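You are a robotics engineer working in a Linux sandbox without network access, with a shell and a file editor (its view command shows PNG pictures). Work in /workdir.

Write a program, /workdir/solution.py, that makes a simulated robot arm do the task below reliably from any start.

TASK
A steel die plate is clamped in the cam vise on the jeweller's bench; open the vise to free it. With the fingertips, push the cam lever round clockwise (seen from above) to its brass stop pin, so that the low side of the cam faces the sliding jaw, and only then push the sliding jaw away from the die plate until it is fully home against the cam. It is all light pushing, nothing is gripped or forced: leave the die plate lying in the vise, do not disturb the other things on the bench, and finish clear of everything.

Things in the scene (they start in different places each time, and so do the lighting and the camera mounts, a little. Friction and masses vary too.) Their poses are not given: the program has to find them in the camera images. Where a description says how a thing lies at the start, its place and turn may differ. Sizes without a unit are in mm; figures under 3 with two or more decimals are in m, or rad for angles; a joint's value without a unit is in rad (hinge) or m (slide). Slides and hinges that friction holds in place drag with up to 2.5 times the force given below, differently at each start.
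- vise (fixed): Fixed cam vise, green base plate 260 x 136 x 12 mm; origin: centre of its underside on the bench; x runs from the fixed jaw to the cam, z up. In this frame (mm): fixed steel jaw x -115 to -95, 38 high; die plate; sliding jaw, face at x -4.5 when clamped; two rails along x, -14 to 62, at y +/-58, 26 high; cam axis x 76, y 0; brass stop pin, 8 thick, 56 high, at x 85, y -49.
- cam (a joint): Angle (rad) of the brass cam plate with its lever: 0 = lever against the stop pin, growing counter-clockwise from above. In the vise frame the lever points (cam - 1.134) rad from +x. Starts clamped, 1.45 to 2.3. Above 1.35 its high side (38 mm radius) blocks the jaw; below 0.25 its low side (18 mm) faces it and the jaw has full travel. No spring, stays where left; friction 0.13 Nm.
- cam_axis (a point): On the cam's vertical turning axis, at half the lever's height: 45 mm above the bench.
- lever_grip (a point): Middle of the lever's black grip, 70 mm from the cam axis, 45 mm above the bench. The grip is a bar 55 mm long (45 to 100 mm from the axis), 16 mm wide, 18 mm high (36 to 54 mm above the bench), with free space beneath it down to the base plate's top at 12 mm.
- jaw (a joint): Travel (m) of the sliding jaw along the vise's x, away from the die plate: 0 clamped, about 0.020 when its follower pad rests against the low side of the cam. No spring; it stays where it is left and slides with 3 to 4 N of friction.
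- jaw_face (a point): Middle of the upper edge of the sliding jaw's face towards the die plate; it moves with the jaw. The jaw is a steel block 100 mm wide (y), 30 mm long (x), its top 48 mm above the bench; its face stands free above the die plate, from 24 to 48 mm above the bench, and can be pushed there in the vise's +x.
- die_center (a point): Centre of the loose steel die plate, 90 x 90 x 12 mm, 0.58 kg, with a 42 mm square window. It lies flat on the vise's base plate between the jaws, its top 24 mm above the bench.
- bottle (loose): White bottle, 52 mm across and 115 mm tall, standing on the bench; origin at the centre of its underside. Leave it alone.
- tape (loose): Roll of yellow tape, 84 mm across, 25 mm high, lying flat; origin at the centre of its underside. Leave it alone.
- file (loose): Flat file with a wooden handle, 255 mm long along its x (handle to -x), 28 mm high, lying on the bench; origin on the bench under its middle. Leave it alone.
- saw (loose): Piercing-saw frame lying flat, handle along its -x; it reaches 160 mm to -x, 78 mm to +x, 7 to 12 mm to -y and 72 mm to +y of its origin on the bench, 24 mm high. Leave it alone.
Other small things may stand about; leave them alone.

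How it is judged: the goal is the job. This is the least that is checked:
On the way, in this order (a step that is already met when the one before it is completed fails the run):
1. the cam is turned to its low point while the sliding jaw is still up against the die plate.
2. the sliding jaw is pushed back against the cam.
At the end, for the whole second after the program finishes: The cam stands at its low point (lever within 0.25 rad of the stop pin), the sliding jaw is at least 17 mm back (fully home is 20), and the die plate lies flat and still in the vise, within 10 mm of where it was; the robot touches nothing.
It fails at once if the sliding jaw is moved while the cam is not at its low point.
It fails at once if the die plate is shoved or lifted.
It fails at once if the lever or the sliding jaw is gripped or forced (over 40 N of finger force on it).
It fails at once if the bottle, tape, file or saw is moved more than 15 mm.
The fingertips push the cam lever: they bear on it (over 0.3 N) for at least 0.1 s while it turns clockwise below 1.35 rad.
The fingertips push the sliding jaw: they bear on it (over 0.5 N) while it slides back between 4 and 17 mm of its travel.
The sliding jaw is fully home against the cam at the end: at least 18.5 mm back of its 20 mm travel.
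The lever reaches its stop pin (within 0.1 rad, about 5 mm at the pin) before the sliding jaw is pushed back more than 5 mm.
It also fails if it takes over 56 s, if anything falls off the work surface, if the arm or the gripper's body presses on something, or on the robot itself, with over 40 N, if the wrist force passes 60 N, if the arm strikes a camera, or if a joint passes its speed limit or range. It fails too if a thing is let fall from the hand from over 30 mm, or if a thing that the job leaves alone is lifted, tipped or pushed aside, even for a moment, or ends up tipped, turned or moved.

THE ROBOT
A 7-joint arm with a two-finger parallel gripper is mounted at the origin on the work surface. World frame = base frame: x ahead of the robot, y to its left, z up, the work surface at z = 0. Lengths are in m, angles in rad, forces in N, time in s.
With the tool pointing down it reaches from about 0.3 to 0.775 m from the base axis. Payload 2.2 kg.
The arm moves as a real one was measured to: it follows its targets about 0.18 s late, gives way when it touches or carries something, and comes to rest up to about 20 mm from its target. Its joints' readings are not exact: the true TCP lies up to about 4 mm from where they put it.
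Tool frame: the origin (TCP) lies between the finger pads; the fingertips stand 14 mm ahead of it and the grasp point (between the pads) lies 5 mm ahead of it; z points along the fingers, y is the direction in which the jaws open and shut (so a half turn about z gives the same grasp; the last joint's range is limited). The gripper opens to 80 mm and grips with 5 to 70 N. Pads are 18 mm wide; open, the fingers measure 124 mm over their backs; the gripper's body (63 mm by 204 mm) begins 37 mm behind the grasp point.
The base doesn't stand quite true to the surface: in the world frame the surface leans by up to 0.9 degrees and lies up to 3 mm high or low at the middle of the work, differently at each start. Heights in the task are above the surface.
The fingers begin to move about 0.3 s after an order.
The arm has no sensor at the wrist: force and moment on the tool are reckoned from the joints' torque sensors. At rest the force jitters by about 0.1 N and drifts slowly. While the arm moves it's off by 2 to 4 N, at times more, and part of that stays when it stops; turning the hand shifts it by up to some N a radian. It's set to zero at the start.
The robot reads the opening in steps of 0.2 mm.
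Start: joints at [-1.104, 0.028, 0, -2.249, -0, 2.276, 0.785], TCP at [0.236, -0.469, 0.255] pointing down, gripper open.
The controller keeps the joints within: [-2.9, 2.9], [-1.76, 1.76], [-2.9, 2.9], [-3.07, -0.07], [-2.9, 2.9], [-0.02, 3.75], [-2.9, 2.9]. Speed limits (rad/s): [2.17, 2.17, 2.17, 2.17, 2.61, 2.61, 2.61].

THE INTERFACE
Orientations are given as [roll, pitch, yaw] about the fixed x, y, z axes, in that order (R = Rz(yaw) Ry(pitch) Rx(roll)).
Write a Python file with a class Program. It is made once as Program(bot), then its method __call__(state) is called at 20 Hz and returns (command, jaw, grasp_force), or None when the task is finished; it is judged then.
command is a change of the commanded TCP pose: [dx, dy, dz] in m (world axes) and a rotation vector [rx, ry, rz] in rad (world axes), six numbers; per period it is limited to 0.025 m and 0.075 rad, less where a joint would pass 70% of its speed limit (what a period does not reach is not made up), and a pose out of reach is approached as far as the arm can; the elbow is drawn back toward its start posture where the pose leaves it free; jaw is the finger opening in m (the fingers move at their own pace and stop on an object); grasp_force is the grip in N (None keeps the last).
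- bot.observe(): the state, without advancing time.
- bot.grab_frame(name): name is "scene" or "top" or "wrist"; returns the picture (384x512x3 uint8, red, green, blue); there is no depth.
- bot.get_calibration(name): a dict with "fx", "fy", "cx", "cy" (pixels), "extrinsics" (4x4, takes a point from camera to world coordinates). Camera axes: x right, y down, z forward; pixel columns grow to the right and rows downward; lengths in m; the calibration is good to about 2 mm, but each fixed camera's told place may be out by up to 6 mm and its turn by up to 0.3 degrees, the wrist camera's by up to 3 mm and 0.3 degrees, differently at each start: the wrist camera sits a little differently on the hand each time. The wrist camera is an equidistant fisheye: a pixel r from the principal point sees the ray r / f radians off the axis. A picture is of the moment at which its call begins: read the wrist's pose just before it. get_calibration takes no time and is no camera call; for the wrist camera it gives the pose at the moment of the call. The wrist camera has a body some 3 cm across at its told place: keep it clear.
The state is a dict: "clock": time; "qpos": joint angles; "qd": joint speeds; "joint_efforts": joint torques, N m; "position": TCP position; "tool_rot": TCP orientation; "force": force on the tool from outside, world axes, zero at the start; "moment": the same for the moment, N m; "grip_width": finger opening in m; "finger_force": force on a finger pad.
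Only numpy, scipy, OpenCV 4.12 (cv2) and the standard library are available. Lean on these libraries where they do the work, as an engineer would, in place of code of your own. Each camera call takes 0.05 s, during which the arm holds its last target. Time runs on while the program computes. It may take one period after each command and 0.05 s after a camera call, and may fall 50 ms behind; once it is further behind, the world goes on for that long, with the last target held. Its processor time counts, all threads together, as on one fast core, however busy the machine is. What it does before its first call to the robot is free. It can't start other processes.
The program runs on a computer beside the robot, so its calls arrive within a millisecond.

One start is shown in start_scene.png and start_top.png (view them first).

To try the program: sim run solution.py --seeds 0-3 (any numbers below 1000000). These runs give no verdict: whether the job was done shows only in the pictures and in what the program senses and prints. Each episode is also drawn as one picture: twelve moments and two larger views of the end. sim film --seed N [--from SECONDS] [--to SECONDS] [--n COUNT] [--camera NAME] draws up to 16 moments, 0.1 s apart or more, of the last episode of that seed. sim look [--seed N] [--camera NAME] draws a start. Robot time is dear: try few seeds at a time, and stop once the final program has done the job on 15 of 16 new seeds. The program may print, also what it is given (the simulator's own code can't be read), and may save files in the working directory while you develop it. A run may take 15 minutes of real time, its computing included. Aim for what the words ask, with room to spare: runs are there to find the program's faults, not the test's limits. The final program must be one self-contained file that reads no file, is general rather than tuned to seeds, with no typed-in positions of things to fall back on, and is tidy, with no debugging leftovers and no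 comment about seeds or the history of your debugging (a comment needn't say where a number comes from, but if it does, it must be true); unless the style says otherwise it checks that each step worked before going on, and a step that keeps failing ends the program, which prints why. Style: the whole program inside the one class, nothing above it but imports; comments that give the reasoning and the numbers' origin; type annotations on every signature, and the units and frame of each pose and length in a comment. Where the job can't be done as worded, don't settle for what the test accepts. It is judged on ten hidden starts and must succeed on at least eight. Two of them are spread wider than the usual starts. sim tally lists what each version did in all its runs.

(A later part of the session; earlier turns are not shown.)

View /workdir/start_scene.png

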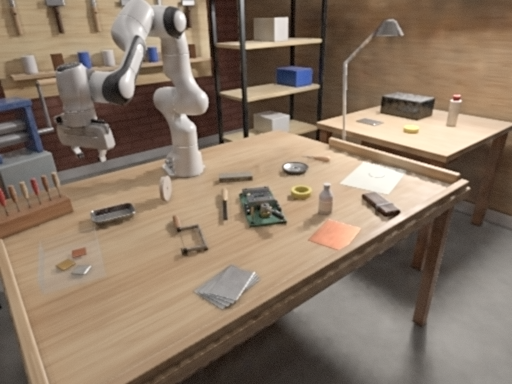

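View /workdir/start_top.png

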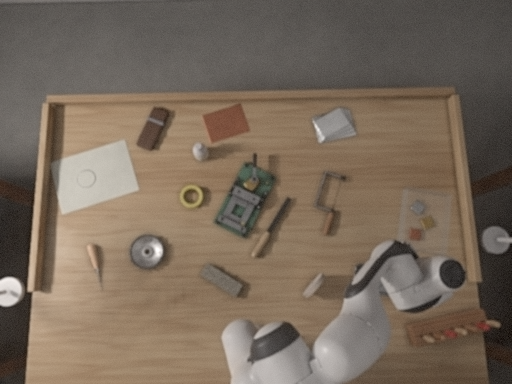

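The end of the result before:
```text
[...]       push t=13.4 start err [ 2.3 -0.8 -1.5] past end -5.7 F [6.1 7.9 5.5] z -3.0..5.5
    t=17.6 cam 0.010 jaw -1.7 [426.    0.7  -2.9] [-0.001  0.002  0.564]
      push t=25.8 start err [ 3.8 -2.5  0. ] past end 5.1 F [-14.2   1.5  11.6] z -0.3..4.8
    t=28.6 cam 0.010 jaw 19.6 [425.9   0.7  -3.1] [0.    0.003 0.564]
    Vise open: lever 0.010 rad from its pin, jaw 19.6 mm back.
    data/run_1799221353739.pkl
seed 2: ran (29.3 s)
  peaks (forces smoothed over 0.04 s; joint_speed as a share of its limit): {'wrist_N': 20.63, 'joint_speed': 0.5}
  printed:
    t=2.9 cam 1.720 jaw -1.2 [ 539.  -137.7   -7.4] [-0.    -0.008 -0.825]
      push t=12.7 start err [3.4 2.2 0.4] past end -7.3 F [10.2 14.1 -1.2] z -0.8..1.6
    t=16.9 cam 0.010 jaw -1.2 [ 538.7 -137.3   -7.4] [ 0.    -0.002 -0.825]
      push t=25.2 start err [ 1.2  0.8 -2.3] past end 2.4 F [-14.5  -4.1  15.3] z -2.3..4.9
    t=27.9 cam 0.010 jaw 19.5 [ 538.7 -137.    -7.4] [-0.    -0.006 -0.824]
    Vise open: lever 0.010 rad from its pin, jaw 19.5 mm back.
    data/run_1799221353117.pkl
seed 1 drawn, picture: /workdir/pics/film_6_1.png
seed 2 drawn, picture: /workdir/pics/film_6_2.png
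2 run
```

```bash
cd /workdir; cat > show.py <<'E'
import pickle,sys,numpy as np
np.set_printoptions(suppress=True,linewidth=200)
log,fr=pickle.load(open(sys.argv[1],'rb')); a,b,k=float(sys.argv[2]),float(sys.argv[3]),int(sys.argv[4])
for ph,st,tcp,cmd,f,trim in log[::k]:
    if a<st['clock']<b: print(f"{st['clock']:.2f}",ph,(tcp*1e3).round(1),((cmd-tcp)*1e3).round(1),f.round(1),round(st['finger_force'],1),round(st['grip_width']*1e3,1),(trim*1e3).round(1))
E
python3 show.py data/run_1799221353739.pkl 3 30 3; echo; python3 show.py data/run_1799221353117.pkl 10.5 14 2;  python3 show.py data/run_1799221353117.pkl 21 26 2; sim film --seed 1 --from 8 --to 26 --n 16 --camera wrist
```

View /workdir/pics/film_6_1.png

```text
3.05 go [ 52.3   5.7 175.2] [ 7.7 -5.7 -0.2] [5.3 7.2 0.5] 0.0 0.5 [0. 0. 0.]
3.20 go [ 54.6   6.1 174.4] [ 5.4 -6.1  0.6] [5.  7.7 0.6] 0.0 0.5 [0. 0. 0.]
3.35 go [ 54.3   4.9 174.4] [ 5.7 -4.9  0.6] [5.  8.3 0.5] 0.0 0.5 [0. 0. 0.]
3.55 go [ 59.   15.3 177. ] [ 6.3 -3.5 -0. ] [5.1 9.  0.6] 0.0 0.5 [0. 0. 0.]
3.70 go [ 59.1  15.6 176.9] [ 6.4 -1.  -3.4] [5.  8.8 0. ] 0.0 0.5 [0. 0. 0.]
3.85 go [ 59.6  16.8 176. ] [ 6.3  2.4 -8.3] [ 5.3  9.2 -0.2] 0.0 0.5 [0. 0. 0.]
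4.00 go [ 61.4  19.8 172.7] [  5.1   5.5 -12.6] [4.7 8.7 0.9] 0.0 0.5 [0. 0. 0.]
4.15 go [ 63.9  24.2 166.7] [  3.2   8.  -15.5] [5.2 9.  0.5] 0.0 0.5 [0. 0. 0.]
4.30 go [ 66.1  30.  158.5] [  1.7   9.9 -16.9] [4.4 9.5 1.1] 0.0 0.5 [0. 0. 0.]
4.45 go [ 67.   37.  148.8] [  1.4  10.7 -17. ] [ 2.7  8.7 -0.4] 0.0 0.5 [0. 0. 0.]
4.60 go [ 67.4  44.3 138.8] [  1.7  10.9 -16.4] [2.7 9.6 1.1] 0.0 0.5 [0. 0. 0.]
4.75 go [ 67.6  51.3 129. ] [  2.1  10.7 -15.1] [ 2.8 10.7  1.5] 0.0 0.5 [0. 0. 0.]
4.90 go [ 67.9  57.8 119.8] [  2.3   9.9 -13. ] [ 1.8 10.3  2.8] 0.0 0.5 [0. 0. 0.]
5.05 go [ 68.3  63.7 111.6] [ 2.2  8.  -9.9] [ 0.9 10.3  2. ] 0.0 0.5 [0. 0. 0.]
5.20 go [ 68.9  68.7 105.2] [ 1.9  4.9 -6. ] [ 1.3 11.   2.9] 0.0 0.5 [0. 0. 0.]
5.35 go [ 69.6  72.8 101.1] [ 1.1  1.  -2.1] [ 0.6 11.   2.4] 0.0 0.5 [0. 0. 0.]
5.50 go [70.1 75.  99.6] [ 0.7 -1.4 -1. ] [-0.4 10.5  2.5] 0.0 0.5 [ 0.1 -0.1 -0.1]
5.65 go [70.2 75.1 99.4] [ 0.8 -2.  -6. ] [-0.7 10.9  2.5] 0.0 0.5 [ 0.6 -0.4 -0.2]
5.80 go [70.3 74.5 98.2] [  0.9  -1.6 -14.5] [-0.8 10.9  3.2] 0.0 0.5 [ 0.9 -0.6 -0.8]
5.95 go [70.2 74.2 92.7] [  1.2  -1.6 -21.4] [-0.9 12.4  3.2] 0.0 0.5 [ 1.1 -0.7 -2.3]
6.10 go [69.2 74.4 82. ] [  2.6  -2.  -23.1] [-0.4 12.   2.4] 0.0 0.5 [ 1.6 -0.6 -4.2]
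6.25 go [67.2 74.7 68.5] [  5.6  -2.6 -18.7] [-1.3 12.8  1.9] 0.0 0.5 [ 2.6 -0.3 -5.4]
6.40 go [65.1 75.4 56.2] [ 9.7 -3.7 -9.5] [-2.5 13.2  1.5] 0.0 0.5 [ 4.5  0.3 -5.3]
6.55 go [65.4 75.6 48.7] [ 9.4 -3.9 -2. ] [-0.5 12.2  0.9] 0.0 0.5 [ 4.5  0.3 -5.3]
6.70 go [67.1 75.  46.8] [ 8.6 -3.6  1.1] [-0.7 12.3  1.2] 0.0 0.5 [ 5.5  0.5 -4.1]
6.85 go [68.5 74.3 47.4] [ 8.2 -3.3  2.4] [-0.6 12.7  0.5] 0.0 0.5 [ 6.5  0.8 -2.3]
7.00 go [70.1 73.7 48.2] [ 7.  -2.7  3.1] [ 0.1 12.1  0.5] 0.0 0.5 [ 6.9  1.1 -0.8]
7.15 go [71.4 73.2 48.8] [ 5.7 -2.   3.8] [-0.6 11.8  0.1] 0.0 0.5 [6.7 1.1 0.5]
7.30 go [72. 73. 49.] [ 4.7 -1.6  4.7] [-1.  11.9 -0. ] 0.0 0.5 [6.3 1.2 1.6]
7.45 go [72.1 73.1 49. ] [ 4.  -1.4  5.8] [-1.2 11.9  0.1] 0.0 0.5 [5.7 1.2 2.8]
7.60 go [72.2 73.4 48.9] [ 3.4 -1.5  7. ] [-1.1 11.9  0.3] 0.0 0.5 [5.2 1.  3.9]
7.75 go [72.2 73.7 48.9] [ 2.8 -1.7  8.3] [-0.9 11.5  0.5] 0.0 0.5 [4.7 0.8 5.1]
7.90 go [72.3 73.6 49. ] [ 2.2 -1.5  9.3] [-0.8 11.4  0.4] 0.0 0.5 [4.2 0.5 6.3]
8.05 go [72.7 73.2 49.8] [ 1.1 -1.   9.5] [-0.8 11.2  0.5] 0.0 0.5 [3.5 0.3 7.2]
8.20 push [73.2 72.9 50.8] [ 5.8 -0.1  9. ] [-0.3 11.4  0.6] 0.0 0.5 [3.1 0.5 7.8]
8.35 push [74.2 73.1 51.7] [13.1 -0.5  8.3] [-1.4 11.   0.5] 0.0 0.5 [2.9 0.8 8. ]
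8.50 push [78.9 74.1 53.8] [16.5 -2.8  5.8] [-1.7 11.3  0.7] 0.0 0.5 [2.8 0.9 7.6]
8.65 push [85.4 74.2 57.3] [17.9 -5.4  0.8] [-4.2 11.9 -0.3] 1.3 0.5 [2.9 0.6 6.1]
8.80 push [87.3 73.5 57.4] [23.5 -8.1 -1.3] [-5.3 13.3  1. ] 1.6 0.5 [3.  0.4 4. ]
8.95 push [93.3 71.1 57.2] [24.8 -9.5 -3.1] [-6.  13.6  2.2] 1.8 0.5 [2.9 0.6 2.1]
9.10 push [101.   67.1  57. ] [24.  -9.6 -4.8] [-5.8 12.2  2.9] 1.9 0.5 [2.8 1.2 0.2]
9.25 push [108.3  62.1  56.6] [23.4 -9.  -6.2] [-5.7 12.3  4.3] 1.9 0.5 [ 2.6  2.5 -1.6]
9.40 push [115.1  57.9  55.4] [23.  -9.5 -6.4] [-5.7 13.7  3.3] 1.7 0.5 [ 2.6  4.1 -3.1]
9.55 push [121.9  54.6  53. ] [ 21.8 -11.9  -4.8] [-4.7 13.4  3.4] 1.6 0.5 [ 2.7  5.3 -3.8]
9.70 push [128.4  50.4  50.9] [ 19.7 -14.5  -2.5] [-3.7 13.9  3.6] 1.5 0.5 [ 2.8  5.9 -3.7]
9.85 push [133.9  45.   49.7] [ 17.6 -16.5  -0.6] [-5.3 14.6  2.8] 1.4 0.5 [ 2.9  6.2 -2.9]
10.00 push [138.3  38.9  49.1] [ 15.8 -18.2   1. ] [-5.4 14.6  0.8] 1.4 0.5 [ 3.   6.4 -1.9]
10.15 push [141.7  32.6  49. ] [ 14.  -19.9   2.3] [-4.2 14.1  1.3] 1.3 0.5 [ 3.1  6.6 -0.8]
10.30 push [144.2  26.   49.1] [ 12.3 -21.4   3.3] [-3.4 14.1 -0.4] 1.3 0.5 [3.3 6.9 0.3]
10.45 push [145.9  18.6  49.2] [ 10.7 -22.1   4.2] [-2.5 14.7  0.4] 1.5 0.5 [3.7 7.3 1.4]
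10.60 push [146.6  12.8  49.2] [  9.4 -24.3   5.3] [-1.5 16.8 -0.8] 2.0 0.5 [4.3 7.8 2.4]
10.75 push [146.8   7.   49.3] [  8.1 -26.3   6.3] [-1.7 16.4 -1.2] 2.1 0.5 [5.  8.5 3.4]
10.90 push [146.3   0.2  49.4] [  6.7 -27.1   7.1] [-0.3 16.6 -1.2] 2.0 0.5 [6.1 9.2 4.4]
11.05 push [146.   -7.2  50.3] [  4.5 -27.    7. ] [ 0.9 17.2 -1.9] 2.0 0.5 [7.3 9.9 5.2]
11.20 push [146.1 -15.1  52.2] [  0.7 -26.1   5.2] [ 0.6 16.4 -1.5] 1.8 0.5 [ 8.3 10.3  5.3]
11.35 push [144.9 -23.   53.8] [ -3.  -24.6   3.1] [ 1.1 15.8 -1.4] 1.8 0.5 [ 8.9 10.4  4.8]
11.50 push [142.  -30.3  54.2] [ -4.7 -22.2   1.9] [ 1.6 15.1  0.7] 1.8 0.5 [ 9.3 10.5  4. ]
11.65 push [138.7 -36.8  54.2] [ -4.6 -18.9   1.1] [ 1.9 14.9  0.3] 1.7 0.5 [ 9.8 10.5  3.2]
11.80 push [135.9 -41.9  54.2] [ -4.  -15.8   0.3] [ 1.4 15.1 -0.6] 1.6 0.5 [10.2 10.5  2.3]
11.95 push [134.1 -45.2  54.1] [ -3.8 -13.7  -0.4] [ 1.5 14.1 -0.3] 1.6 0.5 [10.4 10.5  1.5]
12.10 push [133.  -47.2  54.1] [ -4.5 -12.9  -1.2] [ 1.4 13.7  0.1] 1.5 0.5 [10.4 10.5  0.7]
12.25 push [132.2 -48.6  54. ] [ -5.5 -12.6  -1.9] [ 2.3 16.   0.7] 2.5 0.5 [10.4 10.5 -0. ]
12.40 push [132.2 -48.5  54. ] [ -7.5 -13.5  -2.6] [ 2.  15.5  1.3] 2.3 0.5 [10.3 10.5 -0.8]
12.55 push [132.2 -48.6  54. ] [ -9.4 -14.4  -3.3] [ 2.2 16.1  2. ] 2.5 0.5 [10.2 10.5 -1.5]
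12.70 push [132.1 -48.6  53.9] [-11.3 -15.1  -4. ] [ 2.6 17.2  2.7] 2.9 0.5 [10.1 10.5 -2.2]
12.85 push [132.  -48.7  53.9] [-13.1 -15.9  -4.7] [ 3.4 17.7  3.4] 3.4 0.5 [10.  10.5 -3. ]
13.00 push [131.9 -48.7  53.8] [-15.  -16.6  -5.3] [ 4. 18.  4.] 3.9 0.5 [ 9.9 10.5 -3.6]
13.15 push [131.8 -48.7  53.8] [-16.9 -17.3  -5.9] [ 4.6 18.6  4.8] 4.4 0.5 [ 9.9 10.6 -4.3]
13.30 push [131.7 -48.7  53.7] [-18.8 -18.   -6.5] [ 5.4 19.2  5.6] 4.9 0.5 [ 9.9 10.5 -5. ]
13.45 go [131.6 -48.8  53.7] [-18.6 -17.6  -6.7] [ 5.9 19.7  6.8] 5.3 0.5 [ 9.9 10.5 -5.2]
13.60 go [131.6 -48.8  53.6] [-15.1 -15.   -6.6] [ 5.7 20.   7.5] 5.3 0.5 [ 9.9 10.5 -5.2]
13.75 go [131.7 -48.7  53.6] [ -9.5 -11.   -6.6] [ 5.2 18.8  7.2] 4.8 0.5 [ 9.9 10.5 -5.2]
13.90 go [131.8 -48.5  53.6] [-2.8 -6.2 -6.6] [ 4.2 16.6  6.5] 3.8 0.5 [ 9.9 10.5 -5.2]
14.05 go [132.  -48.1  53.6] [ 4.1 -1.3 -6.6] [ 2.6 12.8  5.4] 2.3 0.5 [ 9.9 10.5 -5.2]
14.20 go [132.4 -47.4  53.4] [10.3  2.8 -6.4] [1.1 9.9 1.9] 0.6 0.5 [ 9.9 10.5 -5.2]
14.35 go [133.3 -44.7  50.3] [14.5  3.9 -3.3] [-1.4  9.4  1.1] 0.0 0.5 [ 9.9 10.5 -5.2]
14.50 go [137.2 -40.5  47.3] [13.2  1.6 -0.3] [-2.3 10.5 -0.3] 0.0 0.5 [ 9.9 10.5 -5.2]
14.65 go [141.9 -37.3  46.6] [ 8.7 -1.5  0.4] [-1.4 10.9 -0.2] 0.0 0.5 [ 9.9 10.5 -5.2]
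14.80 go [144.1 -36.3  46.6] [ 6.8 -2.4  1.7] [-1.4 10.8 -0.2] 0.0 0.5 [ 9.9 10.5 -5.2]
14.95 go [144.4 -36.5  46.8] [ 8.8 -0.1 16.7] [-1.6 11.2 -0.4] 0.0 0.5 [ 9.9 10.5 -5.2]
15.10 go [147.1 -37.4  49.2] [ 9.3  3.5 34.7] [-2.6 10.5 -1. ] 0.0 0.5 [ 9.9 10.5 -5.2]
15.25 go [152.2 -37.   60.5] [ 5.9  4.4 33.5] [-0.9 10.6 -3.4] 0.0 0.5 [ 9.9 10.5 -5.2]
15.40 go [156.7 -35.1  78.9] [-0.2  3.2 16.5] [-0.5 10.9 -1.4] 0.0 0.5 [ 9.9 10.5 -5.2]
15.55 go [158.8 -34.3  89.5] [-6.7  4.3  9.8] [-0.7 10.6 -1.5] 0.0 0.5 [ 9.9 10.5 -5.2]
15.70 go [158.4 -34.7  91.1] [-12.8   7.5  14.2] [-1.1 10.8 -1.9] 0.0 0.5 [ 9.9 10.5 -5.2]
15.85 go [154.9 -34.   92.2] [-17.6  10.4  20.6] [ 0.1 11.8 -2.2] 0.0 0.5 [ 9.9 10.5 -5.2]
16.00 go [149.1 -31.5  97.4] [-21.3  12.   23.9] [ 0.  11.  -1.1] 0.0 0.5 [ 9.9 10.5 -5.2]
16.15 go [141.3 -27.9 106. ] [-23.6  12.7  24.4] [ 1.5  9.5 -1.7] 0.0 0.5 [ 9.9 10.5 -5.2]
16.30 go [132.  -23.9 115.8] [-24.4  13.1  23.8] [ 3.7 11.4 -0.9] 0.0 0.5 [ 9.9 10.5 -5.2]
16.45 go [121.8 -19.7 125.7] [-23.9  13.1  22.7] [ 4.8  9.5 -0.7] 0.0 0.5 [ 9.9 10.5 -5.2]
16.60 go [111.6 -15.5 135.1] [-22.5  12.6  21.2] [ 5.3 10.1  0. ] 0.0 0.5 [ 9.9 10.5 -5.2]
16.75 go [102.1 -11.2 143.9] [-20.2  11.4  19. ] [4.9 9.1 0.1] 0.0 0.5 [ 9.9 10.5 -5.2]
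16.90 go [ 93.8  -7.1 151.5] [-17.    9.6  16. ] [ 6.1  7.9 -1.1] 0.0 0.5 [ 9.9 10.5 -5.2]
17.05 go [ 87.   -3.7 157.6] [-12.8   7.3  12.3] [6.  7.1 0.3] 0.0 0.5 [ 9.9 10.5 -5.2]
17.20 go [ 82.5  -1.  161.6] [-8.5  4.7  8.4] [ 6.8  8.3 -0.1] 0.0 0.5 [ 9.9 10.5 -5.2]
17.35 go [ 80.4   0.3 163.2] [-6.4  3.4  6.8] [ 6.9  7.2 -0.5] 0.0 0.5 [ 9.9 10.5 -5.2]
17.50 go [ 79.8   0.6 163. ] [-5.8  3.   7. ] [ 7.   7.  -0.2] 0.0 0.5 [ 9.9 10.5 -5.2]
17.65 go [ 80.5  -0.  163.1] [-6.6  3.   6.3] [ 7.   7.1 -0.1] 0.0 0.5 [ 9.9 10.5 -5.2]
17.85 go [ 80.3   0.1 162.9] [-19.1   2.9  -4.5] [7.6 7.4 0.4] 0.0 0.5 [ 9.9 10.5 -5.2]
18.00 go [ 74.1   0.6 158.3] [-35.    2.6 -19.1] [7.2 8.  1.6] 0.0 0.5 [ 9.9 10.5 -5.2]
18.15 go [ 57.7   0.1 144.8] [-43.1   3.3 -26.8] [7.5 5.8 2.2] 0.0 0.5 [ 9.9 10.5 -5.2]
18.30 go [ 32.9   0.4 125.6] [-38.    3.2 -24.7] [7.3 5.1 1. ] 0.0 0.5 [ 9.9 10.5 -5.2]
18.45 go [  7.1   1.1 108. ] [-20.3   2.5 -14.1] [4.6 7.  0.7] 0.0 0.5 [ 9.9 10.5 -5.2]
18.60 go [-10.4   2.1  96.2] [-2.8  1.6 -2.3] [ 5.6  6.6 -0.4] 0.0 0.5 [ 9.9 10.5 -5.2]
18.75 go [-14.7   3.2  93.1] [-1.6 -0.3  2.2] [6.6 5.5 0.2] 0.0 0.5 [ 7.6  8.2 -3.7]
18.90 go [-14.3   3.8  93.1] [-6.9 -2.3  4.5] [6.6 5.4 0.4] 0.0 0.5 [ 4.3  4.5 -1.5]
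19.05 go [-16.1   2.   92.7] [-9.5 -1.5  7.1] [ 6.6  5.6 -0.2] 0.0 0.5 [1.1 1.2 0.8]
19.20 go [-20.   -0.6  92.1] [-8.8  1.  10.2] [6.5 5.8 0.4] 0.0 0.5 [-1.6 -0.5  3.4]
19.35 go [-23.5  -1.9  93.2] [-7.1  2.9 11.5] [ 7.5  5.3 -0.7] 0.0 0.5 [-3.4 -1.   5.7]
19.50 go [-25.4  -1.6  95.7] [-6.   3.3 10.6] [ 6.6  4.5 -0.9] 0.0 0.5 [-4.5 -0.9  7.3]
19.65 go [-26.5  -0.7  98.2] [-5.4  2.8  8.3] [ 6.1  4.8 -1.1] 0.0 0.5 [-5.  -0.7  7.9]
19.80 go [-27.2   0.1  99.7] [-4.8  2.   1.9] [ 5.5  4.5 -1.4] 0.0 0.5 [-5.2 -0.7  7.8]
19.95 go [-28.2   1.   99.2] [-3.5  0.9 -7.3] [ 5.7  4.2 -0.8] 0.0 0.5 [-4.8 -0.8  7. ]
20.10 go [-29.9   2.2  97.5] [ -1.   -1.  -19.2] [ 5.4  4.6 -0.3] 0.0 0.5 [-3.8 -1.   4.3]
20.25 go [-30.8   2.5  90.9] [  1.2  -2.2 -28.1] [4.7 5.4 0.7] 0.0 0.5 [-2.2 -1.1 -0.3]
20.40 go [-32.5   3.   77.3] [  4.5  -3.7 -27.9] [ 6.2  6.4 -0.1] 0.0 0.5 [-0.2 -1.  -4.8]
20.55 go [-34.9   4.2  61.3] [  9.6  -6.4 -19.2] [6.1 5.2 1.2] 0.0 0.5 [ 2.7 -0.9 -7.3]
20.70 go [-34.1   3.8  48.9] [ 9.8 -6.5 -7.5] [4.4 4.8 2.5] 0.0 0.5 [ 3.9 -0.8 -7.6]
20.85 go [-31.3   2.1  43. ] [ 7.5 -5.1 -0.9] [3.7 5.1 1.6] 0.0 0.5 [ 4.4 -0.7 -6.9]
21.00 go [-29.5   1.   42.5] [ 6.8 -4.5  2.2] [3.9 5.5 1.4] 0.0 0.5 [ 5.6 -0.6 -4.4]
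21.15 go [-27.9   0.1  43.2] [ 5.7 -3.7  3.7] [3.5 4.9 0.3] 0.0 0.5 [ 6.1 -0.4 -2.1]
21.30 go [-26.6  -0.7  43.8] [ 4.3 -2.8  5.1] [4.1 5.4 0.1] 0.0 0.5 [ 6.  -0.3 -0.1]
21.45 go [-25.9  -1.   44.1] [ 3.1 -2.1  6.6] [3.9 5.4 0.3] 0.0 0.5 [ 5.4 -0.3  1.8]
21.60 go [-25.7  -1.1  44.2] [ 2.3 -1.6  8.3] [3.9 5.5 0.3] 0.0 0.5 [ 4.7 -0.2  3.6]
21.75 go [-25.4  -1.3  44.6] [ 1.5 -1.   9.6] [4.  5.6 0.1] 0.0 0.5 [ 4.  -0.2  5.3]
21.90 go [-24.6  -1.7  45.9] [-0.2  0.1  9.7] [4.1 5.8 0.3] 0.0 0.5 [ 2.9 -0.1  6.6]
22.05 go [-23.8  -2.2  47.4] [-2.2  1.3  9. ] [ 4.1  5.7 -0.6] 0.0 0.5 [ 1.5 -0.1  7.4]
22.20 go [-23.5  -2.4  48.5] [-3.9  2.4  8.3] [ 4.2  5.6 -0.7] 0.0 0.5 [-0.1 -0.1  7.7]
22.35 push [-23.4  -2.5  49. ] [-2.7  3.4  7.7] [ 4.4  5.6 -0.5] 0.0 0.5 [-1.4  0.2  7.8]
22.50 push [-23.4  -2.2  49.1] [4.3 4.  7.6] [ 4.3  5.4 -0.3] 0.0 0.5 [-1.9  1.   7.7]
22.65 push [-22.1  -0.4  49.2] [9.6 2.6 7.4] [4.2 5.7 0.4] 0.0 0.5 [-2.1  1.3  7.7]
22.80 push [-19.4   1.6  49.8] [13.1  0.3  6.7] [4.6 5.7 0.5] 0.0 0.5 [-1.9  1.   7.5]
22.95 push [-14.6   1.5  51.5] [13.3 -0.3  4.3] [5.4 6.9 1.1] 0.0 0.5 [-1.6  0.4  6.8]
23.10 push [-9.6  0.5 53.6] [11.9  0.4  0.8] [5.  8.3 1.4] 0.0 0.5 [-1.4  0.2  5.3]
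23.25 push [-8.9  0.5 53.8] [14.3  0.3 -1.3] [0.8 5.8 1.8] 2.4 0.5 [-1.3  0.   3.5]
23.40 push [-8.9  0.4 53.8] [17.2  0.1 -3.1] [-0.4  6.5  3.4] 2.8 0.5 [-1.2 -0.1  1.7]
23.55 push [-8.8  0.4 53.8] [20.1 -0.  -4.9] [-2.1  7.1  5.6] 3.8 0.5 [-1.1 -0.3 -0.1]
23.70 push [-8.5  0.4 53.8] [22.8 -0.1 -6.7] [-2.3  8.9  7.1] 3.9 0.5 [-1.1 -0.4 -1.9]
23.85 push [-7.   0.4 53.8] [23.9 -0.3 -8.5] [-2.6  8.3  8.3] 4.0 0.5 [-1.  -0.5 -3.7]
24.00 push [-3.9  0.5 53.7] [ 23.   -0.5 -10.2] [-2.5  9.2  8.8] 4.0 0.5 [-0.9 -0.7 -5.5]
24.15 push [-1.1  0.4 52.8] [ 22.3  -0.6 -10.9] [-3.2  9.1  8.7] 4.0 0.5 [-0.8 -0.8 -7.1]
24.30 push [ 1.   0.  51.2] [ 22.2  -0.3 -10.2] [-3.2  9.3  9.3] 4.0 0.5 [-0.8 -0.8 -8.1]
24.45 push [ 3.2 -0.2 49.8] [22.2  0.  -9.3] [-3.4  9.7  9.3] 4.0 0.5 [-0.8 -0.8 -8.5]
24.60 push [ 5.5 -0.3 49. ] [21.9  0.2 -8.7] [-2.9  9.3  8.8] 4.0 0.5 [-0.9 -0.7 -8.6]
24.75 push [ 7.8 -0.3 48.8] [21.8  0.3 -8.3] [-2.8  9.5  8.8] 4.0 0.5 [-0.9 -0.6 -8.6]
24.90 push [ 9.9 -0.3 48.7] [21.7  0.4 -8.2] [-3.   8.8  8.7] 4.0 0.5 [-1.  -0.5 -8.5]
25.05 push [11.5 -0.2 48.7] [22.3  0.4 -8.1] [-6.4  7.3 11.2] 6.1 0.5 [-1.1 -0.4 -8.4]
25.20 push [11.5 -0.2 48.7] [24.4  0.5 -8. ] [-6.6  7.1 10.7] 6.1 0.5 [-1.1 -0.4 -8.3]
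25.35 push [11.5 -0.2 48.8] [26.4  0.6 -7.9] [-7.1  6.9  9.9] 6.4 0.5 [-1.1 -0.3 -8.2]
25.50 push [11.6 -0.2 48.8] [28.5  0.7 -7.9] [-7.9  6.9  9.8] 6.9 0.5 [-1.2 -0.2 -8.1]
25.65 push [11.6 -0.3 48.8] [30.6  0.8 -7.8] [-9.1  7.  10.4] 7.6 0.5 [-1.2 -0.1 -8. ]
25.80 go [11.6 -0.3 48.8] [31.7  0.9 -7.8] [-9.8  7.1 11.1] 8.1 0.5 [-1.3 -0.1 -8. ]
25.95 go [11.6 -0.3 48.8] [28.1  0.9 -7.8] [-9.9  7.3 10.8] 8.2 0.5 [-1.3 -0.1 -8. ]
26.10 go [11.6 -0.3 48.8] [21.4  0.9 -7.8] [-9.   7.4 10.8] 7.7 0.5 [-1.3 -0.1 -8. ]
26.25 go [11.5 -0.3 48.8] [13.   1.  -7.8] [-7.8  8.2 10.8] 7.1 0.5 [-1.3 -0.1 -8. ]
26.40 go [11.3 -0.3 48.7] [ 4.5  1.  -7.7] [-2.6  7.7  8.2] 4.5 0.5 [-1.3 -0.1 -8. ]
26.55 go [11.1 -0.3 48.4] [-2.7  1.  -7.4] [2.9 7.1 4. ] 1.6 0.5 [-1.3 -0.1 -8. ]
26.70 go [10.4 -0.2 45.7] [-6.8  0.8 -4.7] [7.  7.2 1.8] 0.0 0.5 [-1.3 -0.1 -8. ]
26.85 go [ 6.9  0.3 42. ] [-4.4  0.3 -1. ] [7.1 6.6 1.7] 0.0 0.5 [-1.3 -0.1 -8. ]
27.00 go [ 5.2  0.2 41.2] [-2.6  0.4 -0.2] [7.6 7.3 2.5] 1.0 0.5 [-1.3 -0.1 -8. ]
27.15 go [ 5.2  0.2 41.2] [-2.4  0.5  8.9] [7.4 7.2 2.5] 0.9 0.5 [-1.3 -0.1 -8. ]
27.30 go [ 5.4  0.1 41.6] [-2.   0.7 27.8] [ 7.   6.8 -0.3] 0.0 0.5 [-1.3 -0.1 -8. ]
27.45 go [ 7.7 -1.4 48. ] [-3.8  2.2 38.7] [ 5.8  7.2 -2.6] 0.0 0.5 [-1.3 -0.1 -8. ]
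27.60 go [10.6 -2.5 64.7] [-5.   3.3 28.5] [ 5.4  6.9 -1.3] 0.0 0.5 [-1.3 -0.1 -8. ]
27.75 go [12.1 -2.9 81.8] [11.3  3.6 36. ] [5.6 7.5 0. ] 0.0 0.5 [-1.3 -0.1 -8. ]
27.90 go [15.4 -1.6 95.6] [31.7  2.3 55. ] [ 5.6  7.3 -2.7] 0.0 0.5 [-1.3 -0.1 -8. ]
28.05 go [ 31.3  -0.9 120.9] [27.6  1.6 46.1] [ 5.6  5.5 -1.5] 0.0 0.5 [-1.3 -0.1 -8. ]
28.20 go [ 51.9  -0.7 151.4] [ 7.   1.3 15.6] [ 7.9  6.4 -0.9] 0.0 0.5 [-1.3 -0.1 -8. ]
28.35 go [ 59.1  -0.2 164.2] [-0.2  0.9  2.8] [ 6.9  5.5 -0.7] 0.0 0.5 [-1.3 -0.1 -8. ]
28.50 go [ 58.9  -0.1 164.3] [0.  0.7 2.7] [ 6.3  5.3 -1.3] 0.0 0.5 [-1.3 -0.1 -8. ]

10.60 push [146.  -25.5  51.3] [-15.  -22.3   5.5] [-0.1  3.9 -0.2] 1.6 0.5 [4.2 1.2 4.9]
10.70 push [142.6 -29.9  51.3] [-14.7 -21.    5.7] [0.1 5.9 0.1] 1.6 0.5 [4.3 1.1 5. ]
10.80 push [139.  -33.8  51.3] [-13.3 -19.6   5.8] [0.5 5.3 0.2] 1.5 0.5 [4.4 0.6 5.2]
10.90 push [135.6 -37.2  51.4] [-11.1 -18.3   6. ] [ 1.1  4.8 -0.6] 1.5 0.5 [ 4.6 -0.3  5.4]
11.00 push [132.7 -39.9  51.4] [ -8.8 -17.3   6.1] [ 1.9  4.2 -0.9] 1.4 0.5 [ 4.8 -1.4  5.5]
11.10 push [130.9 -42.7  51.6] [ -7.3 -16.    6. ] [ 1.8  4.4 -0.5] 1.4 0.5 [ 4.9 -2.5  5.6]
11.20 push [130.5 -44.6  52. ] [ -7.3 -15.5   5.6] [ 2.2  5.9 -1.3] 2.0 0.5 [ 4.9 -3.5  5.7]
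11.30 push [130.7 -45.1  52.3] [ -8.  -16.4   5.3] [ 2.1  6.7 -0.9] 2.2 0.5 [ 5.  -4.3  5.6]
11.40 push [130.6 -45.1  52.3] [ -8.5 -17.6   5.2] [ 2.4  6.8 -0.8] 2.5 0.5 [ 5.  -5.1  5.6]
11.50 push [130.6 -45.1  52.3] [ -9.1 -18.8   5.1] [ 3.   7.2 -1.1] 2.7 0.5 [ 5.1 -5.8  5.5]
11.60 push [130.6 -45.1  52.3] [ -9.6 -20.    5. ] [ 3.   7.9 -1.4] 3.0 0.5 [ 5.1 -6.6  5.4]
11.70 push [130.5 -45.2  52.4] [-10.2 -21.1   4.9] [ 3.6  8.4 -1.5] 3.3 0.5 [ 5.2 -7.4  5.3]
11.80 push [130.5 -45.2  52.4] [-10.8 -22.3   4.7] [ 4.   9.3 -1.3] 3.5 0.5 [ 5.2 -8.2  5.2]
11.90 push [130.4 -45.2  52.4] [-11.4 -23.4   4.6] [ 4.5  9.9 -1.5] 3.8 0.5 [ 5.2 -9.1  5.1]
12.00 push [130.4 -45.3  52.5] [-12.  -24.5   4.4] [ 5.  10.5 -1.5] 4.0 0.5 [ 5.3 -9.9  5. ]
12.10 push [130.4 -45.3  52.5] [-12.6 -25.6   4.3] [ 5.4 11.1 -1.8] 4.3 0.5 [  5.3 -10.7   4.9]
12.20 push [130.3 -45.3  52.5] [-13.2 -26.6   4.1] [ 5.7 11.7 -2. ] 4.6 0.5 [  5.4 -11.5   4.8]
12.30 push [130.3 -45.3  52.6] [-13.9 -27.6   4. ] [ 6.1 12.3 -2.1] 4.8 0.5 [  5.4 -12.3   4.6]
12.40 push [130.3 -45.4  52.6] [-14.5 -28.7   3.8] [ 6.5 12.8 -2.1] 5.1 0.5 [  5.5 -13.1   4.5]
12.50 push [130.2 -45.4  52.6] [-15.2 -29.6   3.6] [ 7.1 13.3 -2.4] 5.3 0.5 [  5.5 -13.9   4.3]
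12.60 push [130.2 -45.4  52.7] [-15.8 -30.6   3.4] [ 7.3 13.6 -2.6] 5.6 0.5 [  5.5 -14.8   4.2]
12.70 go [130.2 -45.4  52.7] [-15.  -30.    3.4] [ 7.8 13.9 -2.3] 5.8 0.5 [  5.5 -14.8   4.2]
12.80 go [130.2 -45.4  52.7] [-13.  -28.5   3.3] [ 7.7 14.1 -2.6] 5.9 0.5 [  5.5 -14.8   4.2]
12.90 go [130.2 -45.4  52.7] [ -9.9 -26.1   3.3] [ 7.6 13.9 -2.5] 5.8 0.5 [  5.5 -14.8   4.2]
13.00 go [130.2 -45.4  52.7] [ -6.  -23.1   3.3] [ 7.6 13.9 -2.5] 5.8 0.5 [  5.5 -14.8   4.2]
13.10 go [130.2 -45.4  52.8] [ -1.6 -19.8   3.3] [ 6.9 13.3 -2.6] 5.3 0.5 [  5.5 -14.8   4.2]
13.20 go [130.4 -45.3  53. ] [  2.8 -16.3   3.1] [ 4.7  9.8 -2.2] 3.9 0.5 [  5.5 -14.8   4.2]
13.30 go [130.7 -45.5  53.3] [  7.2 -12.5   2.8] [ 3.1  7.5 -1.6] 2.8 0.5 [  5.5 -14.8   4.2]
13.40 go [131.5 -47.   54.2] [10.8 -7.6  1.9] [ 1.3  3.8 -0.7] 1.5 0.5 [  5.5 -14.8   4.2]
13.50 go [133.  -49.9  55.5] [13.2 -1.7  0.6] [-1.3  0.9 -0. ] 0.3 0.5 [  5.5 -14.8   4.2]
13.60 go [135.4 -52.6  56.4] [14.   3.4 -0.4] [-2.2  0.2 -0.4] 0.0 0.5 [  5.5 -14.8   4.2]
13.70 go [138.5 -52.8  56.8] [12.8  5.1 -0.8] [-1.9  0.5 -0.6] 0.0 0.5 [  5.5 -14.8   4.2]
13.80 go [141.8 -51.5  56.6] [10.3  4.4 -0.6] [-1.8  0.4 -1. ] 0.0 0.5 [  5.5 -14.8   4.2]
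13.90 go [144.6 -50.3  56. ] [7.5 3.2 0. ] [-1.6  0.6 -0.6] 0.0 0.5 [  5.5 -14.8   4.2]
21.05 go [-26.7   0.1  45.9] [5.4 4.2 2.9] [-1.  -0.2 -1.8] 0.0 0.5 [ 6.8 -1.1 -0.2]
21.15 go [-26.1   0.4  46.3] [4.7 3.7 3.2] [-0.8 -0.2 -1.8] 0.0 0.5 [ 6.6 -1.1  0.5]
21.25 go [-25.8   0.7  46.5] [4.2 3.3 3.6] [-1.1 -0.4 -1.9] 0.0 0.5 [ 6.4 -1.   1.1]
21.35 go [-25.6   0.8  46.6] [3.7 3.  4.1] [-1.  -0.2 -2. ] 0.0 0.5 [ 6.1 -1.   1.7]
21.45 go [-25.6   0.8  46.6] [3.4 2.8 4.7] [-1.  -0.3 -2. ] 0.0 0.5 [ 5.7 -0.9  2.3]
21.55 go [-25.6   0.8  46.6] [3.1 2.6 5.3] [-1.  -0.2 -2. ] 0.0 0.5 [ 5.4 -0.8  2.9]
21.65 go [-25.6   0.8  46.6] [2.8 2.4 5.9] [-1.  -0.3 -2. ] 0.0 0.5 [ 5.  -0.8  3.5]
21.75 go [-25.6   0.8  46.6] [2.6 2.2 6.5] [-1.  -0.2 -2. ] 0.0 0.5 [ 4.7 -0.7  4.1]
21.85 go [-25.6   0.8  46.6] [2.3 2.  7.1] [-1.  -0.3 -1.9] 0.0 0.5 [ 4.4 -0.6  4.7]
21.95 go [-25.6   0.8  46.6] [2.  1.9 7.7] [-0.9 -0.2 -2. ] 0.0 0.5 [ 4.  -0.5  5.3]
22.05 go [-25.6   0.8  46.6] [1.7 1.7 8.3] [-0.8 -0.3 -2. ] 0.0 0.5 [ 3.7 -0.4  5.9]
22.15 go [-25.5   0.8  46.6] [1.4 1.4 8.8] [-1.  -0.3 -1.8] 0.0 0.5 [ 3.4 -0.4  6.5]
22.25 push [-25.4   0.9  46.9] [6.3 1.1 9.1] [-1.  -0.1 -1.9] 0.0 0.5 [ 3.2 -0.5  7. ]
22.35 push [-25.1   0.9  47.4] [10.8  0.9  9.1] [-1.1  0.  -2.1] 0.0 0.5 [ 3.  -0.7  7.5]
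22.45 push [-23.    0.6  48.4] [13.4  1.   8.3] [-0.7 -0.6 -2.1] 0.0 0.5 [ 2.9 -0.8  7.7]
22.55 push [-19.1   0.2  50.1] [13.5  1.3  6.4] [-0.2 -0.6 -2.4] 0.0 0.5 [ 2.9 -0.8  7.5]
22.65 push [-14.8  -0.5  52.2] [12.5  2.2  3.7] [-0.6 -1.2 -2.2] 0.0 0.5 [ 2.9 -0.8  6.9]
22.75 push [-11.8  -1.1  53.7] [12.1  3.   1. ] [-1.4 -0.9 -2.2] 0.3 0.5 [ 3.1 -0.6  5.8]
22.85 push [-11.7  -1.1  53.8] [14.5  3.2 -0.2] [-3.2 -1.3 -1. ] 1.5 0.5 [ 3.3 -0.4  4.6]
22.95 push [-11.6  -1.1  53.8] [16.9  3.5 -1.5] [-4.6 -1.6  0.5] 2.3 0.5 [ 3.5 -0.2  3.4]
23.05 push [-11.5  -1.1  53.9] [19.3  3.8 -2.7] [-6.2 -2.3  1.9] 3.1 0.5 [ 3.7 -0.   2.2]
23.15 push [-11.5  -1.1  53.9] [21.7  4.1 -4. ] [-7.7 -3.   3.4] 3.8 0.5 [3.9 0.1 0.9]
23.25 push [-11.2  -1.1  53.9] [23.8  4.4 -5.2] [-8.6 -3.1  4.2] 4.1 0.5 [ 4.1  0.3 -0.3]
23.35 push [-9.9 -1.1 53.9] [24.8  4.7 -6.4] [-9.2 -3.3  5.1] 4.2 0.5 [ 4.4  0.5 -1.5]
23.45 push [-7.7 -1.  53.8] [24.5  4.8 -7.6] [-9.  -4.1  6.1] 4.2 0.5 [ 4.5  0.7 -2.7]
23.55 push [-5.  -0.9 53.8] [23.3  5.  -8.7] [-9.1 -4.3  7.4] 4.3 0.5 [ 4.7  0.9 -3.9]
23.65 push [-2.4 -0.8 53.6] [22.1  5.1 -9.8] [-9.3 -4.2  7.8] 4.3 0.5 [ 4.9  1.  -5.1]
23.75 push [-0.1 -0.7 53.6] [ 21.1   5.2 -10.8] [-9.2 -4.7  8.6] 4.2 0.5 [ 5.   1.1 -6.3]
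23.85 push [ 1.9 -0.6 53.4] [ 20.5   5.2 -11.8] [-8.7 -4.9  9.5] 4.2 0.5 [ 5.1  1.2 -7.4]
23.95 push [ 3.5 -0.3 52.7] [ 20.4   5.  -12. ] [-9.  -4.  10.1] 4.2 0.5 [ 5.2  1.3 -8.3]
24.05 push [ 4.9  0.1 51.7] [ 20.4   4.7 -11.8] [-9.1 -3.9 10.2] 4.3 0.5 [ 5.2  1.3 -9.1]
24.15 push [ 6.3  0.5 50.6] [ 20.4   4.2 -11.2] [-8.6 -3.5 10.5] 4.3 0.5 [ 5.2  1.2 -9.6]
24.25 push [ 7.7  0.8 49.7] [ 20.4   3.7 -10.5] [-8.5 -3.  10.5] 4.3 0.5 [ 5.   1.1 -9.8]
24.35 push [ 8.4  0.9 49.3] [ 21.    3.3 -10.2] [-8.6 -3.7 10.1] 4.3 0.5 [ 4.9  1.  -9.9]
24.45 push [ 8.5  0.9 49.3] [ 22.4   3.1 -10.3] [-10.2  -3.9  11.6] 5.4 0.5 [  4.7   0.8 -10. ]
24.55 push [ 8.6  0.9 49.4] [ 23.7   2.9 -10.4] [-11.   -3.9  12.1] 5.9 0.5 [  4.5   0.7 -10. ]
24.65 push [ 8.6  0.9 49.4] [ 25.1   2.7 -10.5] [-11.5  -3.9  12.2] 6.2 0.5 [  4.4   0.5 -10.1]
24.75 push [ 8.6  0.8 49.4] [ 26.4   2.5 -10.7] [-12.3  -4.1  12.3] 6.5 0.5 [  4.2   0.4 -10.2]
24.85 push [ 8.7  0.8 49.5] [ 27.8   2.3 -10.8] [-12.9  -4.3  12.8] 6.9 0.5 [  4.1   0.2 -10.4]
24.95 push [ 8.7  0.8 49.5] [ 29.2   2.1 -11. ] [-13.4  -4.2  13.2] 7.3 0.5 [  3.9   0.1 -10.5]
25.05 push [ 8.8  0.8 49.5] [ 30.5   2.  -11.1] [-14.1  -4.3  13. ] 7.7 0.5 [  3.8  -0.  -10.6]
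25.15 push [ 8.8  0.7 49.6] [ 31.8   1.8 -11.3] [-14.8  -4.1  13.3] 8.1 0.5 [  3.6  -0.2 -10.7]
25.25 go [ 8.9  0.7 49.6] [ 32.2   1.8 -11.4] [-15.6  -4.2  13.3] 8.5 0.5 [  3.6  -0.2 -10.8]
25.35 go [ 8.9  0.7 49.6] [ 29.9   1.8 -11.4] [-16.2  -4.3  13.3] 8.8 0.5 [  3.6  -0.2 -10.8]
25.45 go [ 8.9  0.7 49.6] [ 26.    1.8 -11.4] [-15.8  -4.4  13.3] 8.5 0.5 [  3.6  -0.2 -10.8]
25.55 go [ 8.9  0.7 49.6] [ 20.8   1.8 -11.4] [-15.4  -5.   13.5] 8.3 0.5 [  3.6  -0.2 -10.8]
25.65 go [ 8.8  0.7 49.6] [ 15.1   1.7 -11.4] [-14.7  -5.6  13.6] 8.1 0.5 [  3.6  -0.2 -10.8]
25.75 go [ 8.7  0.7 49.5] [  9.2   1.7 -11.3] [-12.1  -5.1  13.7] 6.7 0.5 [  3.6  -0.2 -10.8]
25.85 go [ 8.6  0.7 49.4] [  3.8   1.8 -11.3] [-9.4 -4.5 13.6] 5.5 0.5 [  3.6  -0.2 -10.8]
25.95 go [ 8.4  0.9 48.8] [ -0.6   1.6 -10.6] [-3.9 -2.   7.5] 2.7 0.5 [  3.6  -0.2 -10.8]
picture: /workdir/pics/part_0_1.png
```

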